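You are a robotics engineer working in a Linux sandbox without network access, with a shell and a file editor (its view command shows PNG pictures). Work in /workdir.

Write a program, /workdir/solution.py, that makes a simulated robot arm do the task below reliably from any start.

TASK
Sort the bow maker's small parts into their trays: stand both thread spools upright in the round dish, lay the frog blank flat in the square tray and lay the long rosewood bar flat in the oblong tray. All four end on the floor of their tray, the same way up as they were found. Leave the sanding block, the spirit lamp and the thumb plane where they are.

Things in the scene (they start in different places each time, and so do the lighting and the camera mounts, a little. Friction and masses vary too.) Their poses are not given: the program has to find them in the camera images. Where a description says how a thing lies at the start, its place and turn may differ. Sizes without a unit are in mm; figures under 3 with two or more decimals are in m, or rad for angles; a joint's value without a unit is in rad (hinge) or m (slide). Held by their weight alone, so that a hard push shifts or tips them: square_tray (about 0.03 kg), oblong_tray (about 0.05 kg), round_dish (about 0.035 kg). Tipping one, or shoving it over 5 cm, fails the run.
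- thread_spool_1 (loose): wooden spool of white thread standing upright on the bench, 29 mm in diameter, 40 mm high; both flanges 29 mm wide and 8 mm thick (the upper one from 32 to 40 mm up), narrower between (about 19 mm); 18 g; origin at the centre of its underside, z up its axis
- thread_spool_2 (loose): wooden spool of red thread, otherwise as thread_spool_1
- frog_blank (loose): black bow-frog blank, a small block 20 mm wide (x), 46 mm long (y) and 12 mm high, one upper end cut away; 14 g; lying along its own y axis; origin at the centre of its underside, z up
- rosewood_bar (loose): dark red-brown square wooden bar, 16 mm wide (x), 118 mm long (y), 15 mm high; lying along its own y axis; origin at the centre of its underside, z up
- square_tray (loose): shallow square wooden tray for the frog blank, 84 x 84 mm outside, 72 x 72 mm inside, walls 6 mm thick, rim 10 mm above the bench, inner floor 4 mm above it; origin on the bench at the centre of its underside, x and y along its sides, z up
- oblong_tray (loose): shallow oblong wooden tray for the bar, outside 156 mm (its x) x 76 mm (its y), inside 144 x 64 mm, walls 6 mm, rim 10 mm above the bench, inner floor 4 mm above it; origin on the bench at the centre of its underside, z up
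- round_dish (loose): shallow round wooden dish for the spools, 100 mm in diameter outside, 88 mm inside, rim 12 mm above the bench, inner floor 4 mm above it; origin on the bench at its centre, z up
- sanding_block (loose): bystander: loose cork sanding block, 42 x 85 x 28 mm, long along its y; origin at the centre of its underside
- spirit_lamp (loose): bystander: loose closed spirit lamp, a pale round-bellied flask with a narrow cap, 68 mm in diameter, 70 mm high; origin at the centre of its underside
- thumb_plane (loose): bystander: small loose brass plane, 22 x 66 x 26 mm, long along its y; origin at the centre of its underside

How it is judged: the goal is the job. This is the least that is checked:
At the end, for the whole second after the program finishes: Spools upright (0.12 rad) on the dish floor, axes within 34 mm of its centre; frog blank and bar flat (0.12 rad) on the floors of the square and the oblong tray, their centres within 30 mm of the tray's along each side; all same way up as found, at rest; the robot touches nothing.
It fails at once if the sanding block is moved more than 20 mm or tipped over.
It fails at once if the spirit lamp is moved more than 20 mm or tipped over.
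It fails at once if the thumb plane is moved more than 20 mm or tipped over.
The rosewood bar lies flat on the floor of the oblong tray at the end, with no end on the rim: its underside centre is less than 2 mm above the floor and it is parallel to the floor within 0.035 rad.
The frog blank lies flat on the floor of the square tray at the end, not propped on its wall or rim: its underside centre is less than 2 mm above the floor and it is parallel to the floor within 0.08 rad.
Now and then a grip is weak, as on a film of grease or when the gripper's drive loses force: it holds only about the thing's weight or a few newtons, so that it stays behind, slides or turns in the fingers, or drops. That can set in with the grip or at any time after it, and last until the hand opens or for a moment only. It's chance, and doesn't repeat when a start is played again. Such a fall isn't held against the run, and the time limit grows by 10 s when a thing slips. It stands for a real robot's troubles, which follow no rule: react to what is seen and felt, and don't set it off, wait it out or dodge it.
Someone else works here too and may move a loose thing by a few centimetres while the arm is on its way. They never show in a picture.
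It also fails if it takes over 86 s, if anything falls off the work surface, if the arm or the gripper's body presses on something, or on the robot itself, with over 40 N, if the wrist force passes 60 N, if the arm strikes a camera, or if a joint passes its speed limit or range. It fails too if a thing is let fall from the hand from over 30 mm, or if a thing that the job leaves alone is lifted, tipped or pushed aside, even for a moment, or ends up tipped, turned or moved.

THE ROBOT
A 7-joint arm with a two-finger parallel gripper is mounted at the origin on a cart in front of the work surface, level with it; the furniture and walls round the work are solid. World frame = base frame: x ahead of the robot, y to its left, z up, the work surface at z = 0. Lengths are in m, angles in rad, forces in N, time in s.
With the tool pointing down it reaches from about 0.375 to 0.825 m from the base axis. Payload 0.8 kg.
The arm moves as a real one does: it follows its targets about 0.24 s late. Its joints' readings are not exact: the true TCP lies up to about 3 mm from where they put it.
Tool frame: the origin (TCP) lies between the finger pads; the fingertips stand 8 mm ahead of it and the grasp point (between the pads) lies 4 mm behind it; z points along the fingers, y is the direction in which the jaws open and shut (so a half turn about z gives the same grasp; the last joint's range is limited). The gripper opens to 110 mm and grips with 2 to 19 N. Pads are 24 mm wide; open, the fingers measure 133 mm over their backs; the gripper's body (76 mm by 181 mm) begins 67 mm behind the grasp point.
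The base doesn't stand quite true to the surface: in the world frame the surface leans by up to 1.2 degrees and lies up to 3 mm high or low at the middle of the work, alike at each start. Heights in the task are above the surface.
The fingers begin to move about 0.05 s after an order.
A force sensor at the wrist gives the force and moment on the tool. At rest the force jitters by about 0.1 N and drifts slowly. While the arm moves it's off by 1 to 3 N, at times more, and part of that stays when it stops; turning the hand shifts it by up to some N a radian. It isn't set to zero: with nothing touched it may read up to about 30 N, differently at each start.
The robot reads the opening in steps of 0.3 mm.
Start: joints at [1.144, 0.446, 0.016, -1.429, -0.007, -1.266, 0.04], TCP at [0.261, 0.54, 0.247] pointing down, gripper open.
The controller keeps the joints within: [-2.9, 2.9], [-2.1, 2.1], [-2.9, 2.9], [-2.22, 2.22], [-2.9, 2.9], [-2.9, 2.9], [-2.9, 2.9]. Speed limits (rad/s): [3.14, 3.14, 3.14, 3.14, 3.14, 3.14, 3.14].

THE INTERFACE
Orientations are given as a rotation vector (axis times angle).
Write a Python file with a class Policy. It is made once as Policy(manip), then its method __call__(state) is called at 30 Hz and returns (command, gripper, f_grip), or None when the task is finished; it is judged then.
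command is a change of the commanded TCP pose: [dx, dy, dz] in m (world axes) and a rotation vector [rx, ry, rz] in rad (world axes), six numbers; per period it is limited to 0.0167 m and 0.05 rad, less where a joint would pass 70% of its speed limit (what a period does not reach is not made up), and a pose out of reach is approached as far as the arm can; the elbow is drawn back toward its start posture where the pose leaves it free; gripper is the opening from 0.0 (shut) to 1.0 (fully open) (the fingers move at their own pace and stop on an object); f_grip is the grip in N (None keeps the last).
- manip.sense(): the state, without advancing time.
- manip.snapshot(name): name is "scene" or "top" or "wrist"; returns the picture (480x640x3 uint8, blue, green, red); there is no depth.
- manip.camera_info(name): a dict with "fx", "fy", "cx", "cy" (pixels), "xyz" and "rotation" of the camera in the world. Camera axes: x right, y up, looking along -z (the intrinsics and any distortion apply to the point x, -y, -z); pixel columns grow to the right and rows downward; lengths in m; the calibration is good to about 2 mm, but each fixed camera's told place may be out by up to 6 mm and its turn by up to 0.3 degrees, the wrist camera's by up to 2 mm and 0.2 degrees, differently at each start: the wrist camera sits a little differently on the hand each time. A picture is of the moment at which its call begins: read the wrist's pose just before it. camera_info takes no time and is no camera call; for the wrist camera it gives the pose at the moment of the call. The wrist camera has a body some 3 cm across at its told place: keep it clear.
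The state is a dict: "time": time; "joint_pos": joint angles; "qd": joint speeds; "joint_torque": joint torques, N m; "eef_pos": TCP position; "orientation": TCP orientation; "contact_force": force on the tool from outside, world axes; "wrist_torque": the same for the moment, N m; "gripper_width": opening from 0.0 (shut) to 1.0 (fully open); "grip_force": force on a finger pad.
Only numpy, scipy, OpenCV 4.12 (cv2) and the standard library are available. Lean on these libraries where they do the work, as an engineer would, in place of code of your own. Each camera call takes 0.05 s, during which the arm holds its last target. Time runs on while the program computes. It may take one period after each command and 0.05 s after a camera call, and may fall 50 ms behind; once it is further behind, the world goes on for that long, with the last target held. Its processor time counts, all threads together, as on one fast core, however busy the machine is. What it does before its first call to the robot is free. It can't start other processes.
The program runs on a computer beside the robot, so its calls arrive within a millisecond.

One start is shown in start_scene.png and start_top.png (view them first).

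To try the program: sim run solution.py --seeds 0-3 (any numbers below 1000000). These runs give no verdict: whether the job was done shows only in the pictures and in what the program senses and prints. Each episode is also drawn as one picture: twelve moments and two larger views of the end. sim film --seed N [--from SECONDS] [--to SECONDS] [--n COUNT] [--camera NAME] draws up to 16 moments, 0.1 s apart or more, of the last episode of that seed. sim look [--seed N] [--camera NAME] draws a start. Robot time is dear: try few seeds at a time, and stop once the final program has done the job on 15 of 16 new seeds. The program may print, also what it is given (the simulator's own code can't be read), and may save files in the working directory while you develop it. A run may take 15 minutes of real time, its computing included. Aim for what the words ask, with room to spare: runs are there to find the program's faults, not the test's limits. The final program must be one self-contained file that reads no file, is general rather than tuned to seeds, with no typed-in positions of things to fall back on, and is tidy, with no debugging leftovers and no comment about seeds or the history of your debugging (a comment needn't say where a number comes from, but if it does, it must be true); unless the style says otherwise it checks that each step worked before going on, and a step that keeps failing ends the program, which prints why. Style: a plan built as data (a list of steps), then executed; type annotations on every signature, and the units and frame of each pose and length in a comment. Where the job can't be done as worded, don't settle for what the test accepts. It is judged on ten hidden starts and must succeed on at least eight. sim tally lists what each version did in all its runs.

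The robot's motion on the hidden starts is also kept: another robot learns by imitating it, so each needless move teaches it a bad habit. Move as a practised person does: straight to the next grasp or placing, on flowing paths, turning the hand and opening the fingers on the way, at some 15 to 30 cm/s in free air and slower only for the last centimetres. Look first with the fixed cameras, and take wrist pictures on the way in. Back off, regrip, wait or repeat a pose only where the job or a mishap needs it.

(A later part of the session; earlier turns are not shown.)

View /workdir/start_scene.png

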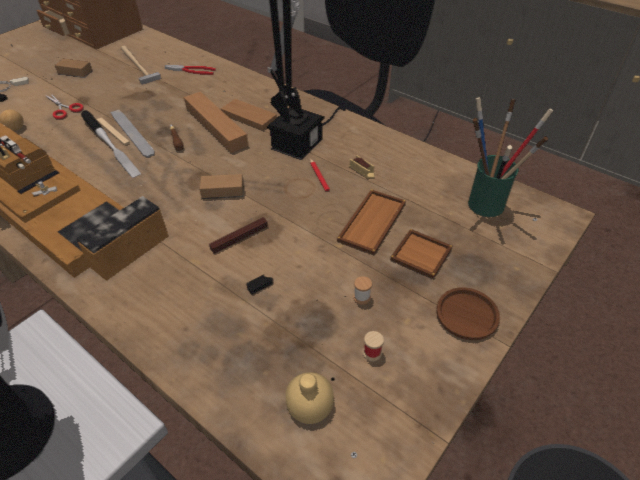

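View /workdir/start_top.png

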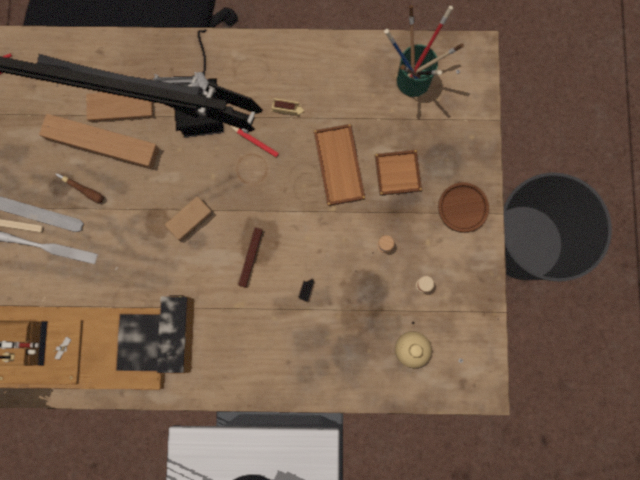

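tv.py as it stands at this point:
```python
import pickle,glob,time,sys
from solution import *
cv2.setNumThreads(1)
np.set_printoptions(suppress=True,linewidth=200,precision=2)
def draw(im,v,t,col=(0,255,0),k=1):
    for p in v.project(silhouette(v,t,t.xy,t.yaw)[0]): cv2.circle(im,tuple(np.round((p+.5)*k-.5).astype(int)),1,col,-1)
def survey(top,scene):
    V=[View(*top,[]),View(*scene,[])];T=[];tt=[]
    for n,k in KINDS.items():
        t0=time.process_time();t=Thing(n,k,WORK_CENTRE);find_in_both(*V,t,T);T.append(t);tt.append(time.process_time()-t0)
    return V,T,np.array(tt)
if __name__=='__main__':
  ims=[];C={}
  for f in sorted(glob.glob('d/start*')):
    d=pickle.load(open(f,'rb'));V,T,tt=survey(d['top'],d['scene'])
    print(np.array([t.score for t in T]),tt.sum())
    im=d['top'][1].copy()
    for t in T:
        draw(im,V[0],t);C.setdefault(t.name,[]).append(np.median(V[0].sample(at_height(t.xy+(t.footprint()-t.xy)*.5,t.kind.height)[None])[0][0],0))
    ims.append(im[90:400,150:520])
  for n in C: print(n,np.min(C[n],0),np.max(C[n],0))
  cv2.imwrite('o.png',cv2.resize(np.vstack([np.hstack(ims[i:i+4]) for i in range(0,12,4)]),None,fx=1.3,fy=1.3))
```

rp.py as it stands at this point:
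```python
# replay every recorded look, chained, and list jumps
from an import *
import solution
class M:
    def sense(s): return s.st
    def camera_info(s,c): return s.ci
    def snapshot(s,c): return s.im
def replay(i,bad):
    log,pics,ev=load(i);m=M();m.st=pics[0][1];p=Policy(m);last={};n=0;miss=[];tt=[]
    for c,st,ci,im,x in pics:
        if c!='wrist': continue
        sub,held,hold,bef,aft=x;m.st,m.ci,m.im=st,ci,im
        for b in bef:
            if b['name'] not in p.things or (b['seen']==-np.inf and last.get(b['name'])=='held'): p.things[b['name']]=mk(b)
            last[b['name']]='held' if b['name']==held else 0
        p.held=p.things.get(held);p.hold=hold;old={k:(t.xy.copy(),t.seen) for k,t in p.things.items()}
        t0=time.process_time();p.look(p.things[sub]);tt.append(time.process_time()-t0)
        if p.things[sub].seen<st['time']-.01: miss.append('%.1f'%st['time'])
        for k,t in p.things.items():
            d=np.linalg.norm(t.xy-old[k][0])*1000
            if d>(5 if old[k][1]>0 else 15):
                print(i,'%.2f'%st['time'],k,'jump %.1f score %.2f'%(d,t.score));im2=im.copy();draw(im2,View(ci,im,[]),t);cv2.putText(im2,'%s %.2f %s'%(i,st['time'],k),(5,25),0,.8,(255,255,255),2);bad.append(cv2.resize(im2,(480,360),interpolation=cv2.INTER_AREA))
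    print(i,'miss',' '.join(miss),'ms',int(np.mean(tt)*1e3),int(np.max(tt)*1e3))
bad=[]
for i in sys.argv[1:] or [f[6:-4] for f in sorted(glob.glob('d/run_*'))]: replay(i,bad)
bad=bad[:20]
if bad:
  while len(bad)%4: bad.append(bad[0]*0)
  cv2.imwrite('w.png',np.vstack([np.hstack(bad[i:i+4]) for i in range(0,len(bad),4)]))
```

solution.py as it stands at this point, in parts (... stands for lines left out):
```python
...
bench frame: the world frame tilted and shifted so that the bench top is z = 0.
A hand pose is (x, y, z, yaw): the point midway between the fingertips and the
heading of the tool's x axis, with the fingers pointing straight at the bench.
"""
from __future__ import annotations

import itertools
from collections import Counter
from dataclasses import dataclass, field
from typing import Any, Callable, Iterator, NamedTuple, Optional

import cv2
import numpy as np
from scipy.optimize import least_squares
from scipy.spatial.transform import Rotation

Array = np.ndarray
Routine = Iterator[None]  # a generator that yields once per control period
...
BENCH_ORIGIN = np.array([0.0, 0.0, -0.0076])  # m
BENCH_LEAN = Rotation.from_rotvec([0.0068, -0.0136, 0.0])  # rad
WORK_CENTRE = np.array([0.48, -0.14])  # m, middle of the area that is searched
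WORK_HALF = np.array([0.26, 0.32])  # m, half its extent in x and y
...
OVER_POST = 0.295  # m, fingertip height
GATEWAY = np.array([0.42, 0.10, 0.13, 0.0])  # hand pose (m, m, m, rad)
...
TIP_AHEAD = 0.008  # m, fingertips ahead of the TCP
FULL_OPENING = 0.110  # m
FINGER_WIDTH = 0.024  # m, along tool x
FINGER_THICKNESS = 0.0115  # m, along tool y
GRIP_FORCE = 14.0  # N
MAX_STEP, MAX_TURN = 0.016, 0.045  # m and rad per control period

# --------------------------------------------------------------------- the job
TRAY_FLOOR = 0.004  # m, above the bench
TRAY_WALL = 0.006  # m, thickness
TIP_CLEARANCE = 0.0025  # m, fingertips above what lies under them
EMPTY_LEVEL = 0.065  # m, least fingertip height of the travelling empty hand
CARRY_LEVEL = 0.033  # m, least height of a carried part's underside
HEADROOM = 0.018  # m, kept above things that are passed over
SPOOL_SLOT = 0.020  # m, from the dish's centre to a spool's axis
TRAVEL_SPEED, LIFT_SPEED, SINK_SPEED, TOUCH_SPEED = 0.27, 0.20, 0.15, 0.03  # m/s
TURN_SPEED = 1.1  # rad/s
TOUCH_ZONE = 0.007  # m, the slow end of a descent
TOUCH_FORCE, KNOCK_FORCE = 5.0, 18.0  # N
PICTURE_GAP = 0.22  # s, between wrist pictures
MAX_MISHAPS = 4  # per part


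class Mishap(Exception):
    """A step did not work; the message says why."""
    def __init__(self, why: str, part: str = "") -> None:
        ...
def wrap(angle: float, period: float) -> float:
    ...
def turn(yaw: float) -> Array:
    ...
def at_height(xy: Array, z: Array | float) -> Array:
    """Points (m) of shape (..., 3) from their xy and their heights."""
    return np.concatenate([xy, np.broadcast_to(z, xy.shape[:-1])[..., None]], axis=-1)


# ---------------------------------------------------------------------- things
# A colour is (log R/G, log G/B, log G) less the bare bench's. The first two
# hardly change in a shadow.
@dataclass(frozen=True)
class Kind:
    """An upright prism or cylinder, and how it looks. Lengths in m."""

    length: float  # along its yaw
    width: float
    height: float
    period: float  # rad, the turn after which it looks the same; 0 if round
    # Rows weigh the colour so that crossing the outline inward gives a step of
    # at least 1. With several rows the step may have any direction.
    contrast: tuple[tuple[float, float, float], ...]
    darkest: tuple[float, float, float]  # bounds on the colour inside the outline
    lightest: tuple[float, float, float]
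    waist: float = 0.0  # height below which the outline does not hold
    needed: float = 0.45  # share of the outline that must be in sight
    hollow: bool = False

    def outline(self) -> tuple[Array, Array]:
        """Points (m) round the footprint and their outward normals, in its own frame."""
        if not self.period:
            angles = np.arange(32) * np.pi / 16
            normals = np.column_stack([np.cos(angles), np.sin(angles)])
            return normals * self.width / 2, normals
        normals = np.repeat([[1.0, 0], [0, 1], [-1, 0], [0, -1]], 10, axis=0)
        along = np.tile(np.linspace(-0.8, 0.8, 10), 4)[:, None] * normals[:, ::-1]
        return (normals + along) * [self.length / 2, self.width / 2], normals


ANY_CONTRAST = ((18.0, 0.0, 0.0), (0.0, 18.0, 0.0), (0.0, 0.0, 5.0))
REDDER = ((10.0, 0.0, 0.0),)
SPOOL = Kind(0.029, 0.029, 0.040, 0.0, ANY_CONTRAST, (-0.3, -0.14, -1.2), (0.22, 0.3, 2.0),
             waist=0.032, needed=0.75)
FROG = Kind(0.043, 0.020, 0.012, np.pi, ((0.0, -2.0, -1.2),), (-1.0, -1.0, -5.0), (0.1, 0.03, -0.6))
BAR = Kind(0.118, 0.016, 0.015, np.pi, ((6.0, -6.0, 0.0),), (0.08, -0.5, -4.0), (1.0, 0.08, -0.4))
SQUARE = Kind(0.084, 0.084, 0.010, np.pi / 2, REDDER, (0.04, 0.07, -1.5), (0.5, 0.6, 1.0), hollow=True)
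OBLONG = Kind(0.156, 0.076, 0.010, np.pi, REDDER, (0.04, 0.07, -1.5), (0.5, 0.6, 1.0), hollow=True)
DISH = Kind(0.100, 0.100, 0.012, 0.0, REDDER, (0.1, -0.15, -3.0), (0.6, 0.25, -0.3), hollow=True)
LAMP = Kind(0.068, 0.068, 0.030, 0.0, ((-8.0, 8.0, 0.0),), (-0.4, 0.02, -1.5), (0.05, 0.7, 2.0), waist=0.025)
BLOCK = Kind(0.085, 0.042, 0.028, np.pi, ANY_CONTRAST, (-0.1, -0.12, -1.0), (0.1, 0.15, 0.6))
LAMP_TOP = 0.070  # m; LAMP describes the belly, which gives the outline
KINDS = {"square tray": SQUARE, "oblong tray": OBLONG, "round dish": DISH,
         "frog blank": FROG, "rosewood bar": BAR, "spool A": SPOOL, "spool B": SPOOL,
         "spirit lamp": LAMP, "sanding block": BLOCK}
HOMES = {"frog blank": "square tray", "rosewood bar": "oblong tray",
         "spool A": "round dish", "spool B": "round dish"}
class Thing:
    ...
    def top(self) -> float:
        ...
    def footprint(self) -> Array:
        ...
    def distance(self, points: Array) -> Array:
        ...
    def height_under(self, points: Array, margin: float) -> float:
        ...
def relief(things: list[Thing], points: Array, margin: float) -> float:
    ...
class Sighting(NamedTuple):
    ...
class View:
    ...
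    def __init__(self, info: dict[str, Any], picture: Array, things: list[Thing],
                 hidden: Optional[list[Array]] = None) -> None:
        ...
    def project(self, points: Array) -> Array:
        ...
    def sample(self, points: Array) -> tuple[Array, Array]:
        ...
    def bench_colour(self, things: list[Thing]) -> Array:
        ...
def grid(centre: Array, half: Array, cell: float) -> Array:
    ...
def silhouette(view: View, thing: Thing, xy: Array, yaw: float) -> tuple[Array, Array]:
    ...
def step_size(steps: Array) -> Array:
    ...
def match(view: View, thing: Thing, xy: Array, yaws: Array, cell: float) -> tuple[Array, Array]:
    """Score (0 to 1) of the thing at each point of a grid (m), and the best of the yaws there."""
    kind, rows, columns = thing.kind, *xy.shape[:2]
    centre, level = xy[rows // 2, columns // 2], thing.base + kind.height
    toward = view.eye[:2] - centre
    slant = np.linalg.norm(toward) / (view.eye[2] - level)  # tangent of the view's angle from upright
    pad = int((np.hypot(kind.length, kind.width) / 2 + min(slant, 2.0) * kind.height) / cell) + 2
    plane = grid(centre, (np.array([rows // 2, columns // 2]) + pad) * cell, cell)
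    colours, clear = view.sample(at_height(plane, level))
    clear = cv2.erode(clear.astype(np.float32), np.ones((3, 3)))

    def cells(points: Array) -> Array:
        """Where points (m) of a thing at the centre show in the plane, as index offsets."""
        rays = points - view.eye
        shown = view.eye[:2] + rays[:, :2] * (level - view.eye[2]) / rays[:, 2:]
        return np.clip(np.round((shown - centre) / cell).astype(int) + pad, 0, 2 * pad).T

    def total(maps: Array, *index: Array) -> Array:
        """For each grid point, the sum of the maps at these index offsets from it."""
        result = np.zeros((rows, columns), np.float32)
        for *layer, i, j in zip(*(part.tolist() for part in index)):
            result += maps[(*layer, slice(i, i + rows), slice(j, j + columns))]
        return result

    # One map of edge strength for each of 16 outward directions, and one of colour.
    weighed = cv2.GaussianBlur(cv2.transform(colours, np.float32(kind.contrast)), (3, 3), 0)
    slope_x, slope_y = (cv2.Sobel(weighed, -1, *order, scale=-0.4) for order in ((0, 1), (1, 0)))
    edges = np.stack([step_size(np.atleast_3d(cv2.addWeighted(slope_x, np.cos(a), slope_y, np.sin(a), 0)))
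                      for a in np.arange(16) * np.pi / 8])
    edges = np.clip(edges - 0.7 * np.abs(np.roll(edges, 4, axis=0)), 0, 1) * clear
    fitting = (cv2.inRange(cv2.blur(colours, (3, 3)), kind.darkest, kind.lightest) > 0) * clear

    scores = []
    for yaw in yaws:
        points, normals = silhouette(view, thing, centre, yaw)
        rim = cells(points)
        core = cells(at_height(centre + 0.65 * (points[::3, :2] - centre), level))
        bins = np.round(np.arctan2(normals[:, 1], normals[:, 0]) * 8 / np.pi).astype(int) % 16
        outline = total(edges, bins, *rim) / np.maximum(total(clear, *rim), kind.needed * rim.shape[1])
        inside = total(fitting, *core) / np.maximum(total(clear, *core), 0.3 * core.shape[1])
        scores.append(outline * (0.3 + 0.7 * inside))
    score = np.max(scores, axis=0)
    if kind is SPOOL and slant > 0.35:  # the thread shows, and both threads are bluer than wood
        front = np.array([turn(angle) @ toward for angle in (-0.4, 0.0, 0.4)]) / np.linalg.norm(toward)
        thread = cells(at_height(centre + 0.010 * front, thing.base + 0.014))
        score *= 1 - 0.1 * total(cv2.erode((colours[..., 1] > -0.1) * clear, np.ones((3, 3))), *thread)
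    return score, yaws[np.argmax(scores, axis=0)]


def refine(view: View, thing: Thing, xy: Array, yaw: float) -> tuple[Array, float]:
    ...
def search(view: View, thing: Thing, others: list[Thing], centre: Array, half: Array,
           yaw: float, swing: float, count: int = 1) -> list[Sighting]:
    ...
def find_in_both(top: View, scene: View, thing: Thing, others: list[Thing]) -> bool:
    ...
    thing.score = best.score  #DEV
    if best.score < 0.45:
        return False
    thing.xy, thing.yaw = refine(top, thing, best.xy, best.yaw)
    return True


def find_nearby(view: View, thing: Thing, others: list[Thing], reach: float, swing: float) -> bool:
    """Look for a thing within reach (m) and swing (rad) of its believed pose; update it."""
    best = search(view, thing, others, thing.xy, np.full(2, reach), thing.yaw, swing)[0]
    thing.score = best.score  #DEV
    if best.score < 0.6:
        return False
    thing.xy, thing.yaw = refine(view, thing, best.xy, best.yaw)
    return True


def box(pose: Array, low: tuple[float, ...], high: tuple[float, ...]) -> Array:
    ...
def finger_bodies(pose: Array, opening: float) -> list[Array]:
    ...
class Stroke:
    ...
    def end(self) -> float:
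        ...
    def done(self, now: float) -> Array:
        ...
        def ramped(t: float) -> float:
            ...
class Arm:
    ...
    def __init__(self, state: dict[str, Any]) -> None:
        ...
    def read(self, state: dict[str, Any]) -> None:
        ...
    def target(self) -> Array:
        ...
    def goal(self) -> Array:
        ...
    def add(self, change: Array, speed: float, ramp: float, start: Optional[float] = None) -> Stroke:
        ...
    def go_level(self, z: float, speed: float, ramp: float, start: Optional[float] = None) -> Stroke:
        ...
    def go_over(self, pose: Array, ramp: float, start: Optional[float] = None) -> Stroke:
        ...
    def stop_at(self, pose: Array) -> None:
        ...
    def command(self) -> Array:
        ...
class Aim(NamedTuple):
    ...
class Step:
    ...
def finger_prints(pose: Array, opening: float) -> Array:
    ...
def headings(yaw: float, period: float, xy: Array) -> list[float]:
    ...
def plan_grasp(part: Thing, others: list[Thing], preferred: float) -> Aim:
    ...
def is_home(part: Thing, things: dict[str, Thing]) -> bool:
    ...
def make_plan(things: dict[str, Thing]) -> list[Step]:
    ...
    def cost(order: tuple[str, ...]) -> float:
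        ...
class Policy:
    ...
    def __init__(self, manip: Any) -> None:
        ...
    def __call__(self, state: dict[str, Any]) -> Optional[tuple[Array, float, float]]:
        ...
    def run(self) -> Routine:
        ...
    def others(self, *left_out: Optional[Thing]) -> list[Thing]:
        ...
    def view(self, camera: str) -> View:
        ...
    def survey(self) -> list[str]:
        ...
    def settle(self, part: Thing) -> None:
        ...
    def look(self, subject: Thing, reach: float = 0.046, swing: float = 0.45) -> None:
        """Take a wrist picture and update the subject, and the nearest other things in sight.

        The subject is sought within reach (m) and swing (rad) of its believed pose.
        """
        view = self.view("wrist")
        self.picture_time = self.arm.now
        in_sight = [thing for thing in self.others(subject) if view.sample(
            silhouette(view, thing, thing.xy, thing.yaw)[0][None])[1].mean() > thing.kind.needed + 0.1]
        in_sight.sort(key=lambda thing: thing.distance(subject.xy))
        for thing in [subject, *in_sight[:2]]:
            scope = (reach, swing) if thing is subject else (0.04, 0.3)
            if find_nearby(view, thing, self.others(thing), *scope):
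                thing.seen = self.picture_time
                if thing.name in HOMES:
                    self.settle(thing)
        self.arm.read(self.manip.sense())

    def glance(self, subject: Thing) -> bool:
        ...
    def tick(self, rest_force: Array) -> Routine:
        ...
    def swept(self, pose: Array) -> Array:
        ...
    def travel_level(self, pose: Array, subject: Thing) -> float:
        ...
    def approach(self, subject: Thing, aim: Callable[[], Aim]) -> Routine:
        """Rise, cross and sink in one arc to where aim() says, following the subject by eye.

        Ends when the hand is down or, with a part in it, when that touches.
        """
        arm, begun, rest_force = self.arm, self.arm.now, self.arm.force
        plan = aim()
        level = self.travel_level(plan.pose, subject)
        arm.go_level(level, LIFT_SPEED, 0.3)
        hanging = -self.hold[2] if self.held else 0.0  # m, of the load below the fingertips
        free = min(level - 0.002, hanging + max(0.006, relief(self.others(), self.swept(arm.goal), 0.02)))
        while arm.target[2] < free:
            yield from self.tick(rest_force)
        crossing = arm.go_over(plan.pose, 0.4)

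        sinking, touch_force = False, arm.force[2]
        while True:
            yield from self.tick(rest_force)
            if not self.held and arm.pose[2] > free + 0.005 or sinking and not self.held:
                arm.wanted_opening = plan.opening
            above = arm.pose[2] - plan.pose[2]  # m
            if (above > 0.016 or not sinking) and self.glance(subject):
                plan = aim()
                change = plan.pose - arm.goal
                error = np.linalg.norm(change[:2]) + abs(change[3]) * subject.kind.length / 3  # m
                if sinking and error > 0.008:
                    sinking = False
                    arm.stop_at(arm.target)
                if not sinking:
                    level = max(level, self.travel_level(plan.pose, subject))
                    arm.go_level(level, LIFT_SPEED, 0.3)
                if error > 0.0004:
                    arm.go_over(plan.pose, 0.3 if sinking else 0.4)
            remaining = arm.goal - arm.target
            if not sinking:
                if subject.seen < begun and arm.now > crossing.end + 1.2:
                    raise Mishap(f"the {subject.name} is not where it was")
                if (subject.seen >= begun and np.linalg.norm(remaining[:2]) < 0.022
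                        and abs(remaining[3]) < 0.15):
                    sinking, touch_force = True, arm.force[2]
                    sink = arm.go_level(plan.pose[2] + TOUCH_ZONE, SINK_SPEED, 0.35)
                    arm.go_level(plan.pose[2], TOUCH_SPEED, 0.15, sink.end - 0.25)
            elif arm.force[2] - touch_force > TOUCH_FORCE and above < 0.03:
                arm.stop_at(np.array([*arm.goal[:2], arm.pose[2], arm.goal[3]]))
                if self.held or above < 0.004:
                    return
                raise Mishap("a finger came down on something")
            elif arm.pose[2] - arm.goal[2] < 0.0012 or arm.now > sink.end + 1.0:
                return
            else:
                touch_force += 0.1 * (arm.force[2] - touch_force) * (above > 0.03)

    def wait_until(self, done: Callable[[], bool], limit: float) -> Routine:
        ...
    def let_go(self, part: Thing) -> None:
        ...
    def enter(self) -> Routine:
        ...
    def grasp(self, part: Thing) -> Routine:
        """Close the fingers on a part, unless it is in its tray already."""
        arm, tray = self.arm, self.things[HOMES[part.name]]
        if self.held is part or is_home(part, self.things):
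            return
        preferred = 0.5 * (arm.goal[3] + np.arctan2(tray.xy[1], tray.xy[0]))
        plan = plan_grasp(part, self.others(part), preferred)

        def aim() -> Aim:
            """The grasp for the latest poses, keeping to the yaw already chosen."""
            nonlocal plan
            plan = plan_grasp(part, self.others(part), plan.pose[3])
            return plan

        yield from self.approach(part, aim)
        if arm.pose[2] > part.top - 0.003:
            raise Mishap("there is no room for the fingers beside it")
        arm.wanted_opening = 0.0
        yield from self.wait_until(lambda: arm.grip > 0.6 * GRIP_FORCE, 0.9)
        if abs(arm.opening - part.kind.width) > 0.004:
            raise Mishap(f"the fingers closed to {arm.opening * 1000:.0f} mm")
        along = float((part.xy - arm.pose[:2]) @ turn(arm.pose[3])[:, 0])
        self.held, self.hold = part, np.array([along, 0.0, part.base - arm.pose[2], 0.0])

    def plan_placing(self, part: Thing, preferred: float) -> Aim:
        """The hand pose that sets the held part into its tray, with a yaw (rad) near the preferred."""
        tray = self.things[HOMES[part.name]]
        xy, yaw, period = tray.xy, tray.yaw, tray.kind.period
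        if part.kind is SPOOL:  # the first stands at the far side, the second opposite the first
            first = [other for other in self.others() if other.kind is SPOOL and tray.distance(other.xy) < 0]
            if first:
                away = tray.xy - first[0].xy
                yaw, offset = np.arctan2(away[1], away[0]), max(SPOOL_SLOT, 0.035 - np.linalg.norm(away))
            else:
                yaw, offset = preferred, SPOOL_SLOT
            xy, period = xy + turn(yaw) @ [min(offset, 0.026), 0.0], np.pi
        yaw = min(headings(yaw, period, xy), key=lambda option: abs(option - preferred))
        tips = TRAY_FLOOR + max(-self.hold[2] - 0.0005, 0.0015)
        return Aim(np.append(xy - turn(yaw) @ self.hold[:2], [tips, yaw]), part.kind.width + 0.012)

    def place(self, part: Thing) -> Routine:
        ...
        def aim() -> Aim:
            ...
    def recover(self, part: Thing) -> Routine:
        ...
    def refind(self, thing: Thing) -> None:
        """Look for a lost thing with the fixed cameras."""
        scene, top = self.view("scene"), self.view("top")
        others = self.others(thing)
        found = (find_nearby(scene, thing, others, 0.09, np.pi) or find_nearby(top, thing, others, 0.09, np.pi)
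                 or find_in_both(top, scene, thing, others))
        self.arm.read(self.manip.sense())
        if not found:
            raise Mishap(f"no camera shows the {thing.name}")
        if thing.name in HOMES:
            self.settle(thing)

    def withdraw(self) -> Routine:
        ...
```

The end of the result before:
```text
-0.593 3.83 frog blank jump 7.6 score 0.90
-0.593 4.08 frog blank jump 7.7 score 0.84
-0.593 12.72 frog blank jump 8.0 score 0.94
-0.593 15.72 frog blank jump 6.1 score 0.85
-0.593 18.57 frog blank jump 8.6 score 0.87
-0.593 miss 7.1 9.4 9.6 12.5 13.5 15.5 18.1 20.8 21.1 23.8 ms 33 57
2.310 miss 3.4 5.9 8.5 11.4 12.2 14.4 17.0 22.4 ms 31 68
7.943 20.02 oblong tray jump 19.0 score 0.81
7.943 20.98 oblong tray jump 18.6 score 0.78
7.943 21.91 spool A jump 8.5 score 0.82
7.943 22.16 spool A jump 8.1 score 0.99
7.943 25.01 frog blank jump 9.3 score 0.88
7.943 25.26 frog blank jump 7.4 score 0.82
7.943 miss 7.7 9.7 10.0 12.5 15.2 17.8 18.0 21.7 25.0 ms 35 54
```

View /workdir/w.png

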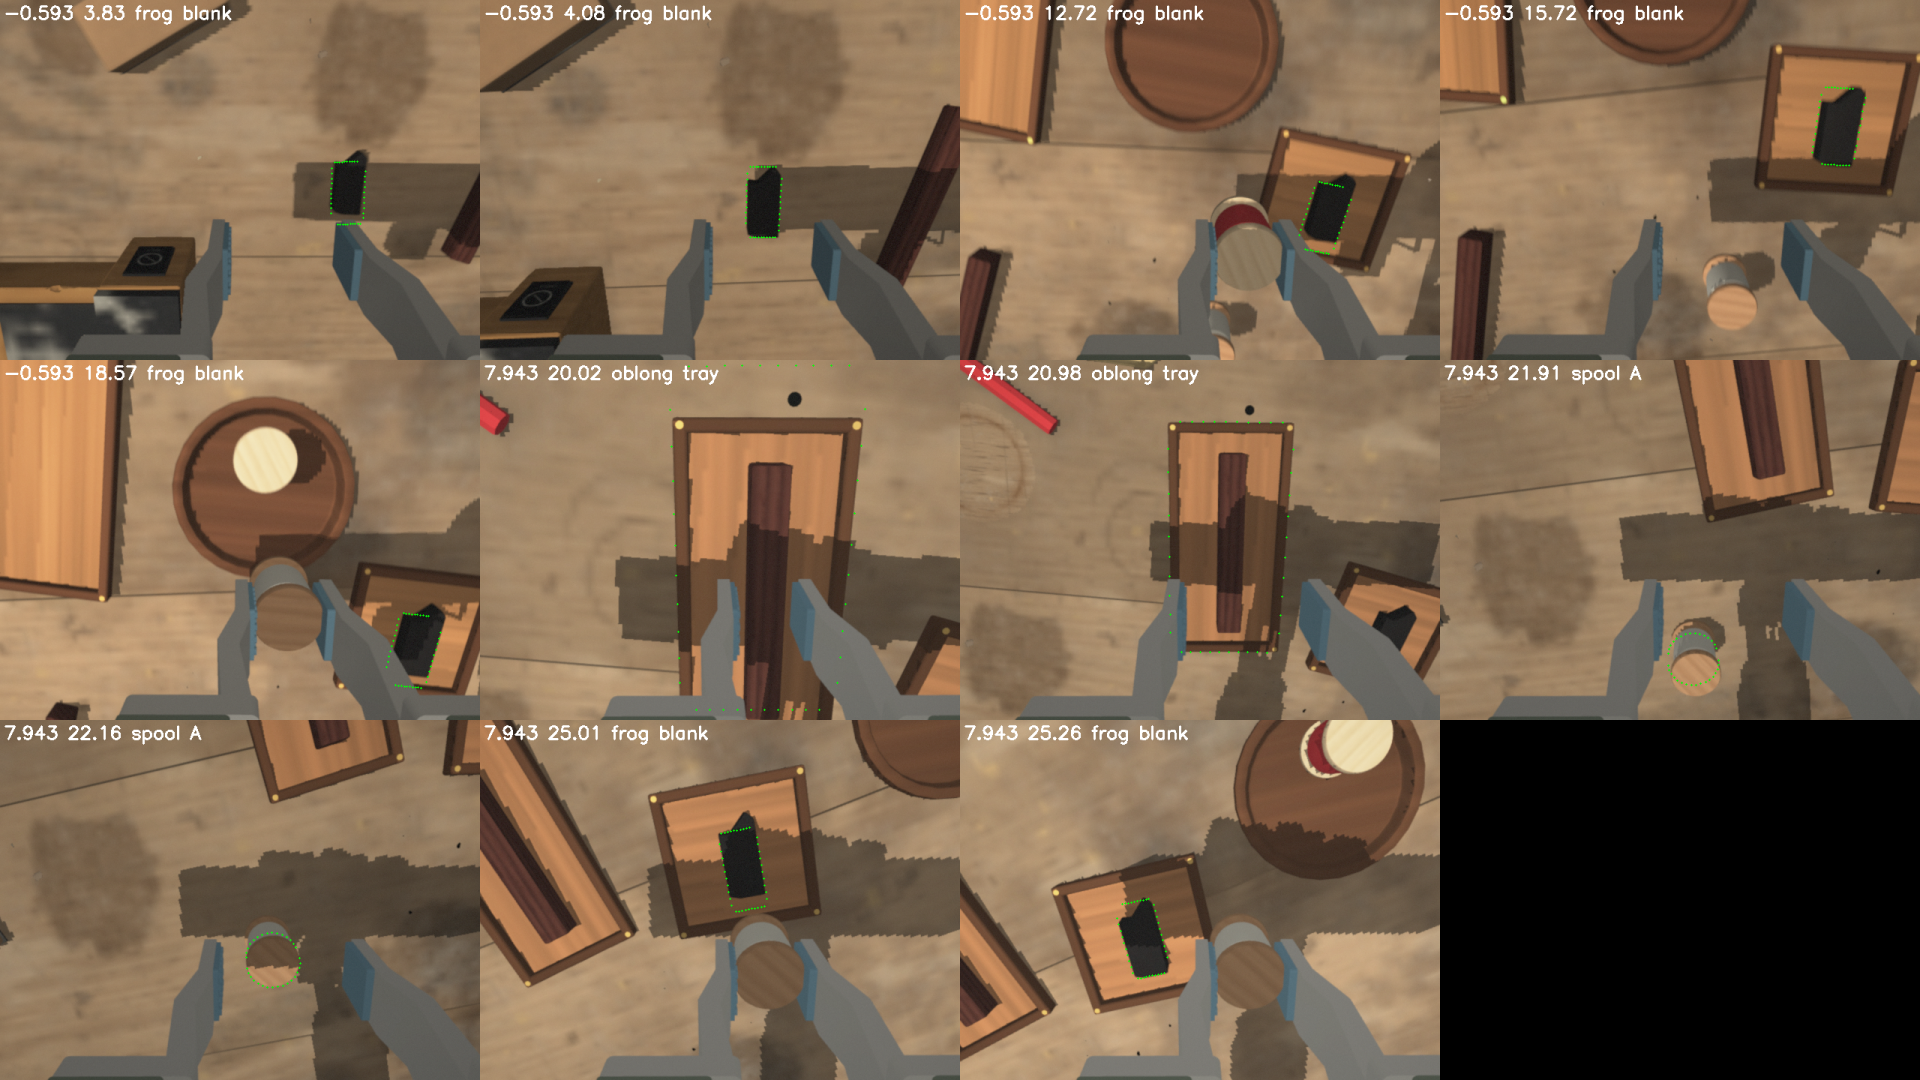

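```bash
cd /workdir; python3 - <<'E'
s=open('solution.py').read()
def rep(a,b,n=1):
    global s
    assert s.count(a)>=1,a
    s=s.replace(a,b)
a=s.index('    def outline(self)');b=s.index('ANY_CONTRAST =')
s=s[:a]+'''    @cached_property
    def outline(self) -> tuple[Array, Array]:
        """Points (m) round the footprint and their outward normals, in its own frame."""
        if not self.period:
            angles = np.arange(32) * np.pi / 16
            normals = np.column_stack([np.cos(angles), np.sin(angles)])
            return normals * self.width / 2, normals
        corners = np.array(self.corners or ((-1, -1), (1, -1), (1, 1), (-1, 1))) * [self.length, self.width] / 2
        points, normals = [], []
        for start, side in zip(corners, np.roll(corners, -1, axis=0) - corners):
            count = 10 if np.linalg.norm(side) > 0.015 else 3
            points += [start + share * side for share in np.linspace(0, 1, count + 2)[1:-1]]
            normals += [turn(-np.pi / 2) @ side / np.linalg.norm(side)] * count
        return np.array(points), np.array(normals)


'''+s[b:]
rep("outline()","outline")
rep("from dataclasses import dataclass, field\n","from dataclasses import dataclass\nfrom functools import cached_property\n")
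rep("    hollow: bool = False\n","    hollow: bool = False\n    corners: tuple[tuple[float, float], ...] = ()  # if no rectangle: anticlockwise, in half sizes\n")
rep("FROG = Kind(0.043, 0.020, 0.012, np.pi, ((0.0, -2.0, -1.2),), (-1.0, -1.0, -5.0), (0.1, 0.03, -0.6))",
"""FROG = Kind(0.046, 0.020, 0.012, 2 * np.pi, ((0.0, -2.0, -1.2),), (-1.0, -1.0, -5.0), (0.1, 0.03, -0.6),
            corners=((-1, -1), (0.9, -1), (1, -0.5), (0.6, 0.2), (0.53, 1), (-1, 1)))""")
rep("needed=0.75","needed=0.65")
a=s.index("        core = cells(");b=s.index("    score = np.max(scores")
s=s[:a]+'''        core = cells(at_height(centre + 0.7 * (points[::2, :2] - centre), level))
        bins = np.round(np.arctan2(normals[:, 1], normals[:, 0]) * 8 / np.pi).astype(int) % 16
        visible = total(clear, *rim) / len(points)
        # Hidden outline counts half, so that a pose gains nothing by hiding from view.
        outline = total(edges, bins, *rim) / len(points) + 0.5 * (1 - visible)
        inside = total(fitting, *core) / np.maximum(total(clear, *core), 3)
        colour = np.minimum(1, 0.3 + inside) if kind.hollow else 0.2 + 0.8 * inside ** kind.strictness
        scores.append(outline * colour * np.minimum(1, visible / kind.needed) ** 2)
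'''+s[b:]
rep("inside ** kind.strictness","inside ** (2 if kind is SPOOL else 1)")
rep('''    best = search(view, thing, others, thing.xy, np.full(2, reach), thing.yaw, swing)[0]
''','''    best = search(view, thing, others, thing.xy, np.full(2, reach), thing.yaw, swing)[0]
    if np.isfinite(thing.seen) and np.linalg.norm(best.xy - thing.xy) > 0.005:
        unmoved = search(view, thing, others, thing.xy, np.full(2, 0.004), thing.yaw, 0.0)[0]
        if unmoved.score > best.score - 0.15:
            best = unmoved
''')
rep("if best.score < 0.6:","if best.score < 0.62:")
rep("""        self.held, self.hold = part, np.array([along, 0.0, part.base - arm.pose[2], 0.0])""",
"""        reversal = np.pi * round((part.yaw - arm.pose[3]) / np.pi)
        self.held, self.hold = part, np.array([along, 0.0, part.base - arm.pose[2], reversal])""")
# descent end
rep("""                    arm.go_level(plan.pose[2], TOUCH_SPEED, 0.15, sink.end - 0.25)""","""                    arm.go_level(plan.pose[2] - OVERDRIVE, TOUCH_SPEED, 0.15, sink.end - 0.3)""")
rep("""            elif arm.pose[2] - arm.goal[2] < 0.0012 or arm.now > sink.end + 1.0:
                return""","""            elif above < (0.0004 if self.held else 0.0022) or arm.now > sink.end + 1.0:
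                return""")
rep("TOUCH_FORCE, KNOCK_FORCE = 5.0, 18.0","OVERDRIVE = 0.0015  # m, aimed below the goal: friction holds the arm about this far back\nTOUCH_FORCE, KNOCK_FORCE = 4.0, 18.0")
rep("TIP_CLEARANCE = 0.0025","TIP_CLEARANCE = 0.003")
rep("max(-self.hold[2] - 0.0005, 0.0015)","max(-self.hold[2], TIP_CLEARANCE)")
open('solution.py','w').write(s)
E
sed -i "s/p.things\[b\['name'\]\]=mk(b)/p.things[b['name']]=mk(b); p.things[b['name']].fresh=1/; s/t0=time.process_time();p.look/fr=p.things['frog blank']\n        if getattr(fr,'fresh',0) and np.cos(fr.yaw)<0: fr.yaw+=np.pi\n        t0=time.process_time();p.look/" rp.py
OMP_NUM_THREADS=1 python3 tv.py | head -12; OMP_NUM_THREADS=1 python3 rp.py
```

```text
[0.98 0.99 0.99 0.87 0.85 0.99 0.9  0.95 0.94] 1.2635513340000002
[0.98 0.97 0.98 0.92 0.88 0.98 0.95 0.96 0.92] 1.0242588910000003
[0.99 0.98 0.96 0.86 0.86 0.96 0.95 0.95 0.94] 0.8853329100000003
[0.99 0.97 0.99 0.88 0.86 0.99 0.92 0.96 0.98] 0.8837557549999997
[0.99 0.99 1.   0.91 0.89 0.98 0.98 0.97 0.93] 1.3208523519999975
[0.93 0.99 0.95 0.84 0.71 0.98 0.96 0.93 0.96] 1.0084939060000027
[0.98 0.98 0.97 0.89 0.88 0.95 0.88 0.99 0.99] 0.8861897160000014
[0.94 0.99 0.96 0.88 0.91 1.   0.96 0.97 0.88] 0.9953606770000025
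[0.99 0.97 0.99 0.85 0.76 0.98 0.93 0.95 0.98] 1.3148854090000004
[0.99 0.97 0.99 0.72 0.81 0.93 0.88 0.94 0.89] 0.9170417619999984
[0.97 1.   0.98 0.87 0.96 0.93 0.91 0.97 0.91] 0.874975430000001
[0.95 0.94 0.97 0.87 0.8  0.91 0.9  0.92 0.96] 1.318877366999999
-0.593 miss 7.1 9.4 9.6 12.5 15.5 18.1 20.8 21.1 23.8 24.0 ms 32 54
2.310 22.89 oblong tray jump 43.5 score 0.66
2.310 23.14 oblong tray jump 42.4 score 0.81
2.310 miss 3.4 5.9 8.5 11.4 14.4 17.0 22.4 22.6 ms 39 81
7.943 miss 6.7 9.7 10.0 12.5 15.2 15.5 15.7 17.8 18.0 18.3 21.7 25.0 ms 39 77
```

```bash
cd /workdir; python3 - <<'E'
s=open('solution.py').read()
def rep(a,b,n=1):
    global s
    assert s.count(a)>=1,a
    s=s.replace(a,b)
a=s.index('def find_nearby(');b=s.index('def box(')
s=s[:a]+'''def in_sight(view: View, thing: Thing) -> bool:
    """Whether the picture would show the thing well if it is where it is believed to be."""
    clear = view.sample(silhouette(view, thing, thing.xy, thing.yaw)[0][None])[1]
    return bool(clear.mean() > thing.kind.needed + 0.1)


def find_nearby(view: View, thing: Thing, others: list[Thing], reach: float, swing: float) -> bool:
    """Look for a thing within reach (m) and swing (rad) of its believed pose; update it."""
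    best = search(view, thing, others, thing.xy, np.full(2, reach), thing.yaw, swing)[0]
    leap = np.linalg.norm(best.xy - thing.xy)  # m
    if np.isfinite(thing.seen) and leap > 0.005:
        unmoved = search(view, thing, others, thing.xy, np.full(2, 0.004), thing.yaw, 0.0)[0]
        if unmoved.score > max(0.62, best.score - 0.15):
            best, leap = unmoved, 0.0
    thing.score = best.score  #DEV
    if best.score < (0.62 if leap < 0.012 or in_sight(view, thing) else 0.85):
        return False
    thing.xy, thing.yaw = refine(view, thing, best.xy, best.yaw)
    return True


'''+s[b:]
rep('''        in_sight = [thing for thing in self.others(subject) if view.sample(
            silhouette(view, thing, thing.xy, thing.yaw)[0][None])[1].mean() > thing.kind.needed + 0.1]
        in_sight.sort(key=lambda thing: thing.distance(subject.xy))
        for thing in [subject, *in_sight[:2]]:''','''        neighbours = [thing for thing in self.others(subject) if in_sight(view, thing)]
        neighbours.sort(key=lambda thing: thing.distance(subject.xy))
        for thing in [subject, *neighbours[:2]]:''')
rep('''                    self.settle(thing)
        self.arm.read''','''                    self.settle(thing)
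            elif in_sight(view, thing):
                thing.seen = -np.inf
        self.arm.read''')
rep("if sinking and error > 0.008:","if sinking and (error > 0.008 or subject.seen < begun):")
open('solution.py','w').write(s)
E
OMP_NUM_THREADS=1 python3 rp.py; rm d/run_*; python3 mk.py; sim run dev.py --seeds 3-8
```

```text
-0.593 miss 7.1 9.4 9.6 12.5 15.5 18.1 20.8 21.1 23.8 24.0 ms 35 83
2.310 miss 3.4 5.9 8.5 11.4 14.4 17.0 22.4 22.6 22.9 ms 32 59
7.943 miss 6.7 9.7 10.0 12.5 15.2 15.5 15.7 17.8 18.0 18.3 21.7 25.0 ms 38 71
seed 3: ran (26.63 s, 0.92 s of it while the program computed)
  peaks (forces smoothed over 0.04 s; joint_speed as a share of its limit): {'wrist_N': 5.35, 'joint_speed': 0.25}; upsets: ['thread_spool_1 was moved 25 mm at 2.9 s']
  printed:
    id 7.228
    survey 0.93 [0.97, 1.0, 0.98, 0.87, 0.96, 0.93, 0.91, 0.97, 0.91]
    25.2 s: all four parts are in their trays.
seed 4: ran (28.62 s, 0.88 s of it while the program computed)
  peaks (forces smoothed over 0.04 s; joint_speed as a share of its limit): {'wrist_N': 13.1, 'joint_speed': 0.25}
  printed:
    id -17.958
    survey 0.97 [0.99, 0.97, 0.99, 0.88, 0.86, 0.99, 0.92, 0.96, 0.98]
    20.7 s, place rosewood bar: it slipped out of the fingers
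    27.3 s: all four parts are in their trays.
seed 5: ran (27.43 s, 1.28 s of it while the program computed)
  peaks (forces smoothed over 0.04 s; joint_speed as a share of its limit): {'wrist_N': 7.26, 'joint_speed': 0.32}
  printed:
    id 3.549
    survey 1.32 [0.94, 0.99, 0.96, 0.88, 0.91, 1.0, 0.96, 0.97, 0.88]
    26.1 s: all four parts are in their trays.
seed 6: ran (25.07 s, 0.82 s of it while the program computed)
  peaks (forces smoothed over 0.04 s; joint_speed as a share of its limit): {'wrist_N': 8.54, 'joint_speed': 0.26}
  printed:
    id -8.049
    survey 0.92 [0.93, 0.99, 0.95, 0.84, 0.71, 0.98, 0.96, 0.93, 0.96]
    23.8 s: all four parts are in their trays.
seed 7: ran (25.66 s, 0.64 s of it while the program computed)
  peaks (forces smoothed over 0.04 s; joint_speed as a share of its limit): {'wrist_N': 17.48, 'joint_speed': 0.32}
  printed:
    id 4.282
    survey 0.74 [0.99, 0.97, 0.99, 0.85, 0.76, 0.98, 0.93, 0.95, 0.98]
    24.4 s: all four parts are in their trays.
seed 8: ran (24.27 s, 0.43 s of it while the program computed)
  peaks (forces smoothed over 0.04 s; joint_speed as a share of its limit): {'wrist_N': 8.49, 'joint_speed': 0.39}; upsets: ['thread_spool_1 was moved 16 mm at 3.1 s']
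  printed:
    id -0.295
    survey 0.48 [0.98, 0.99, 0.99, 0.87, 0.85, 0.99, 0.9, 0.95, 0.94]
    22.9 s: all four parts are in their trays.
seed 3 drawn, picture: /workdir/pics/film_29_3.png
seed 4 drawn, picture: /workdir/pics/film_29_4.png
seed 5 drawn, picture: /workdir/pics/film_29_5.png
seed 6 drawn, picture: /workdir/pics/film_29_6.png
seed 7 drawn, picture: /workdir/pics/film_29_7.png
seed 8 drawn, picture: /workdir/pics/film_29_8.png
6 run
```

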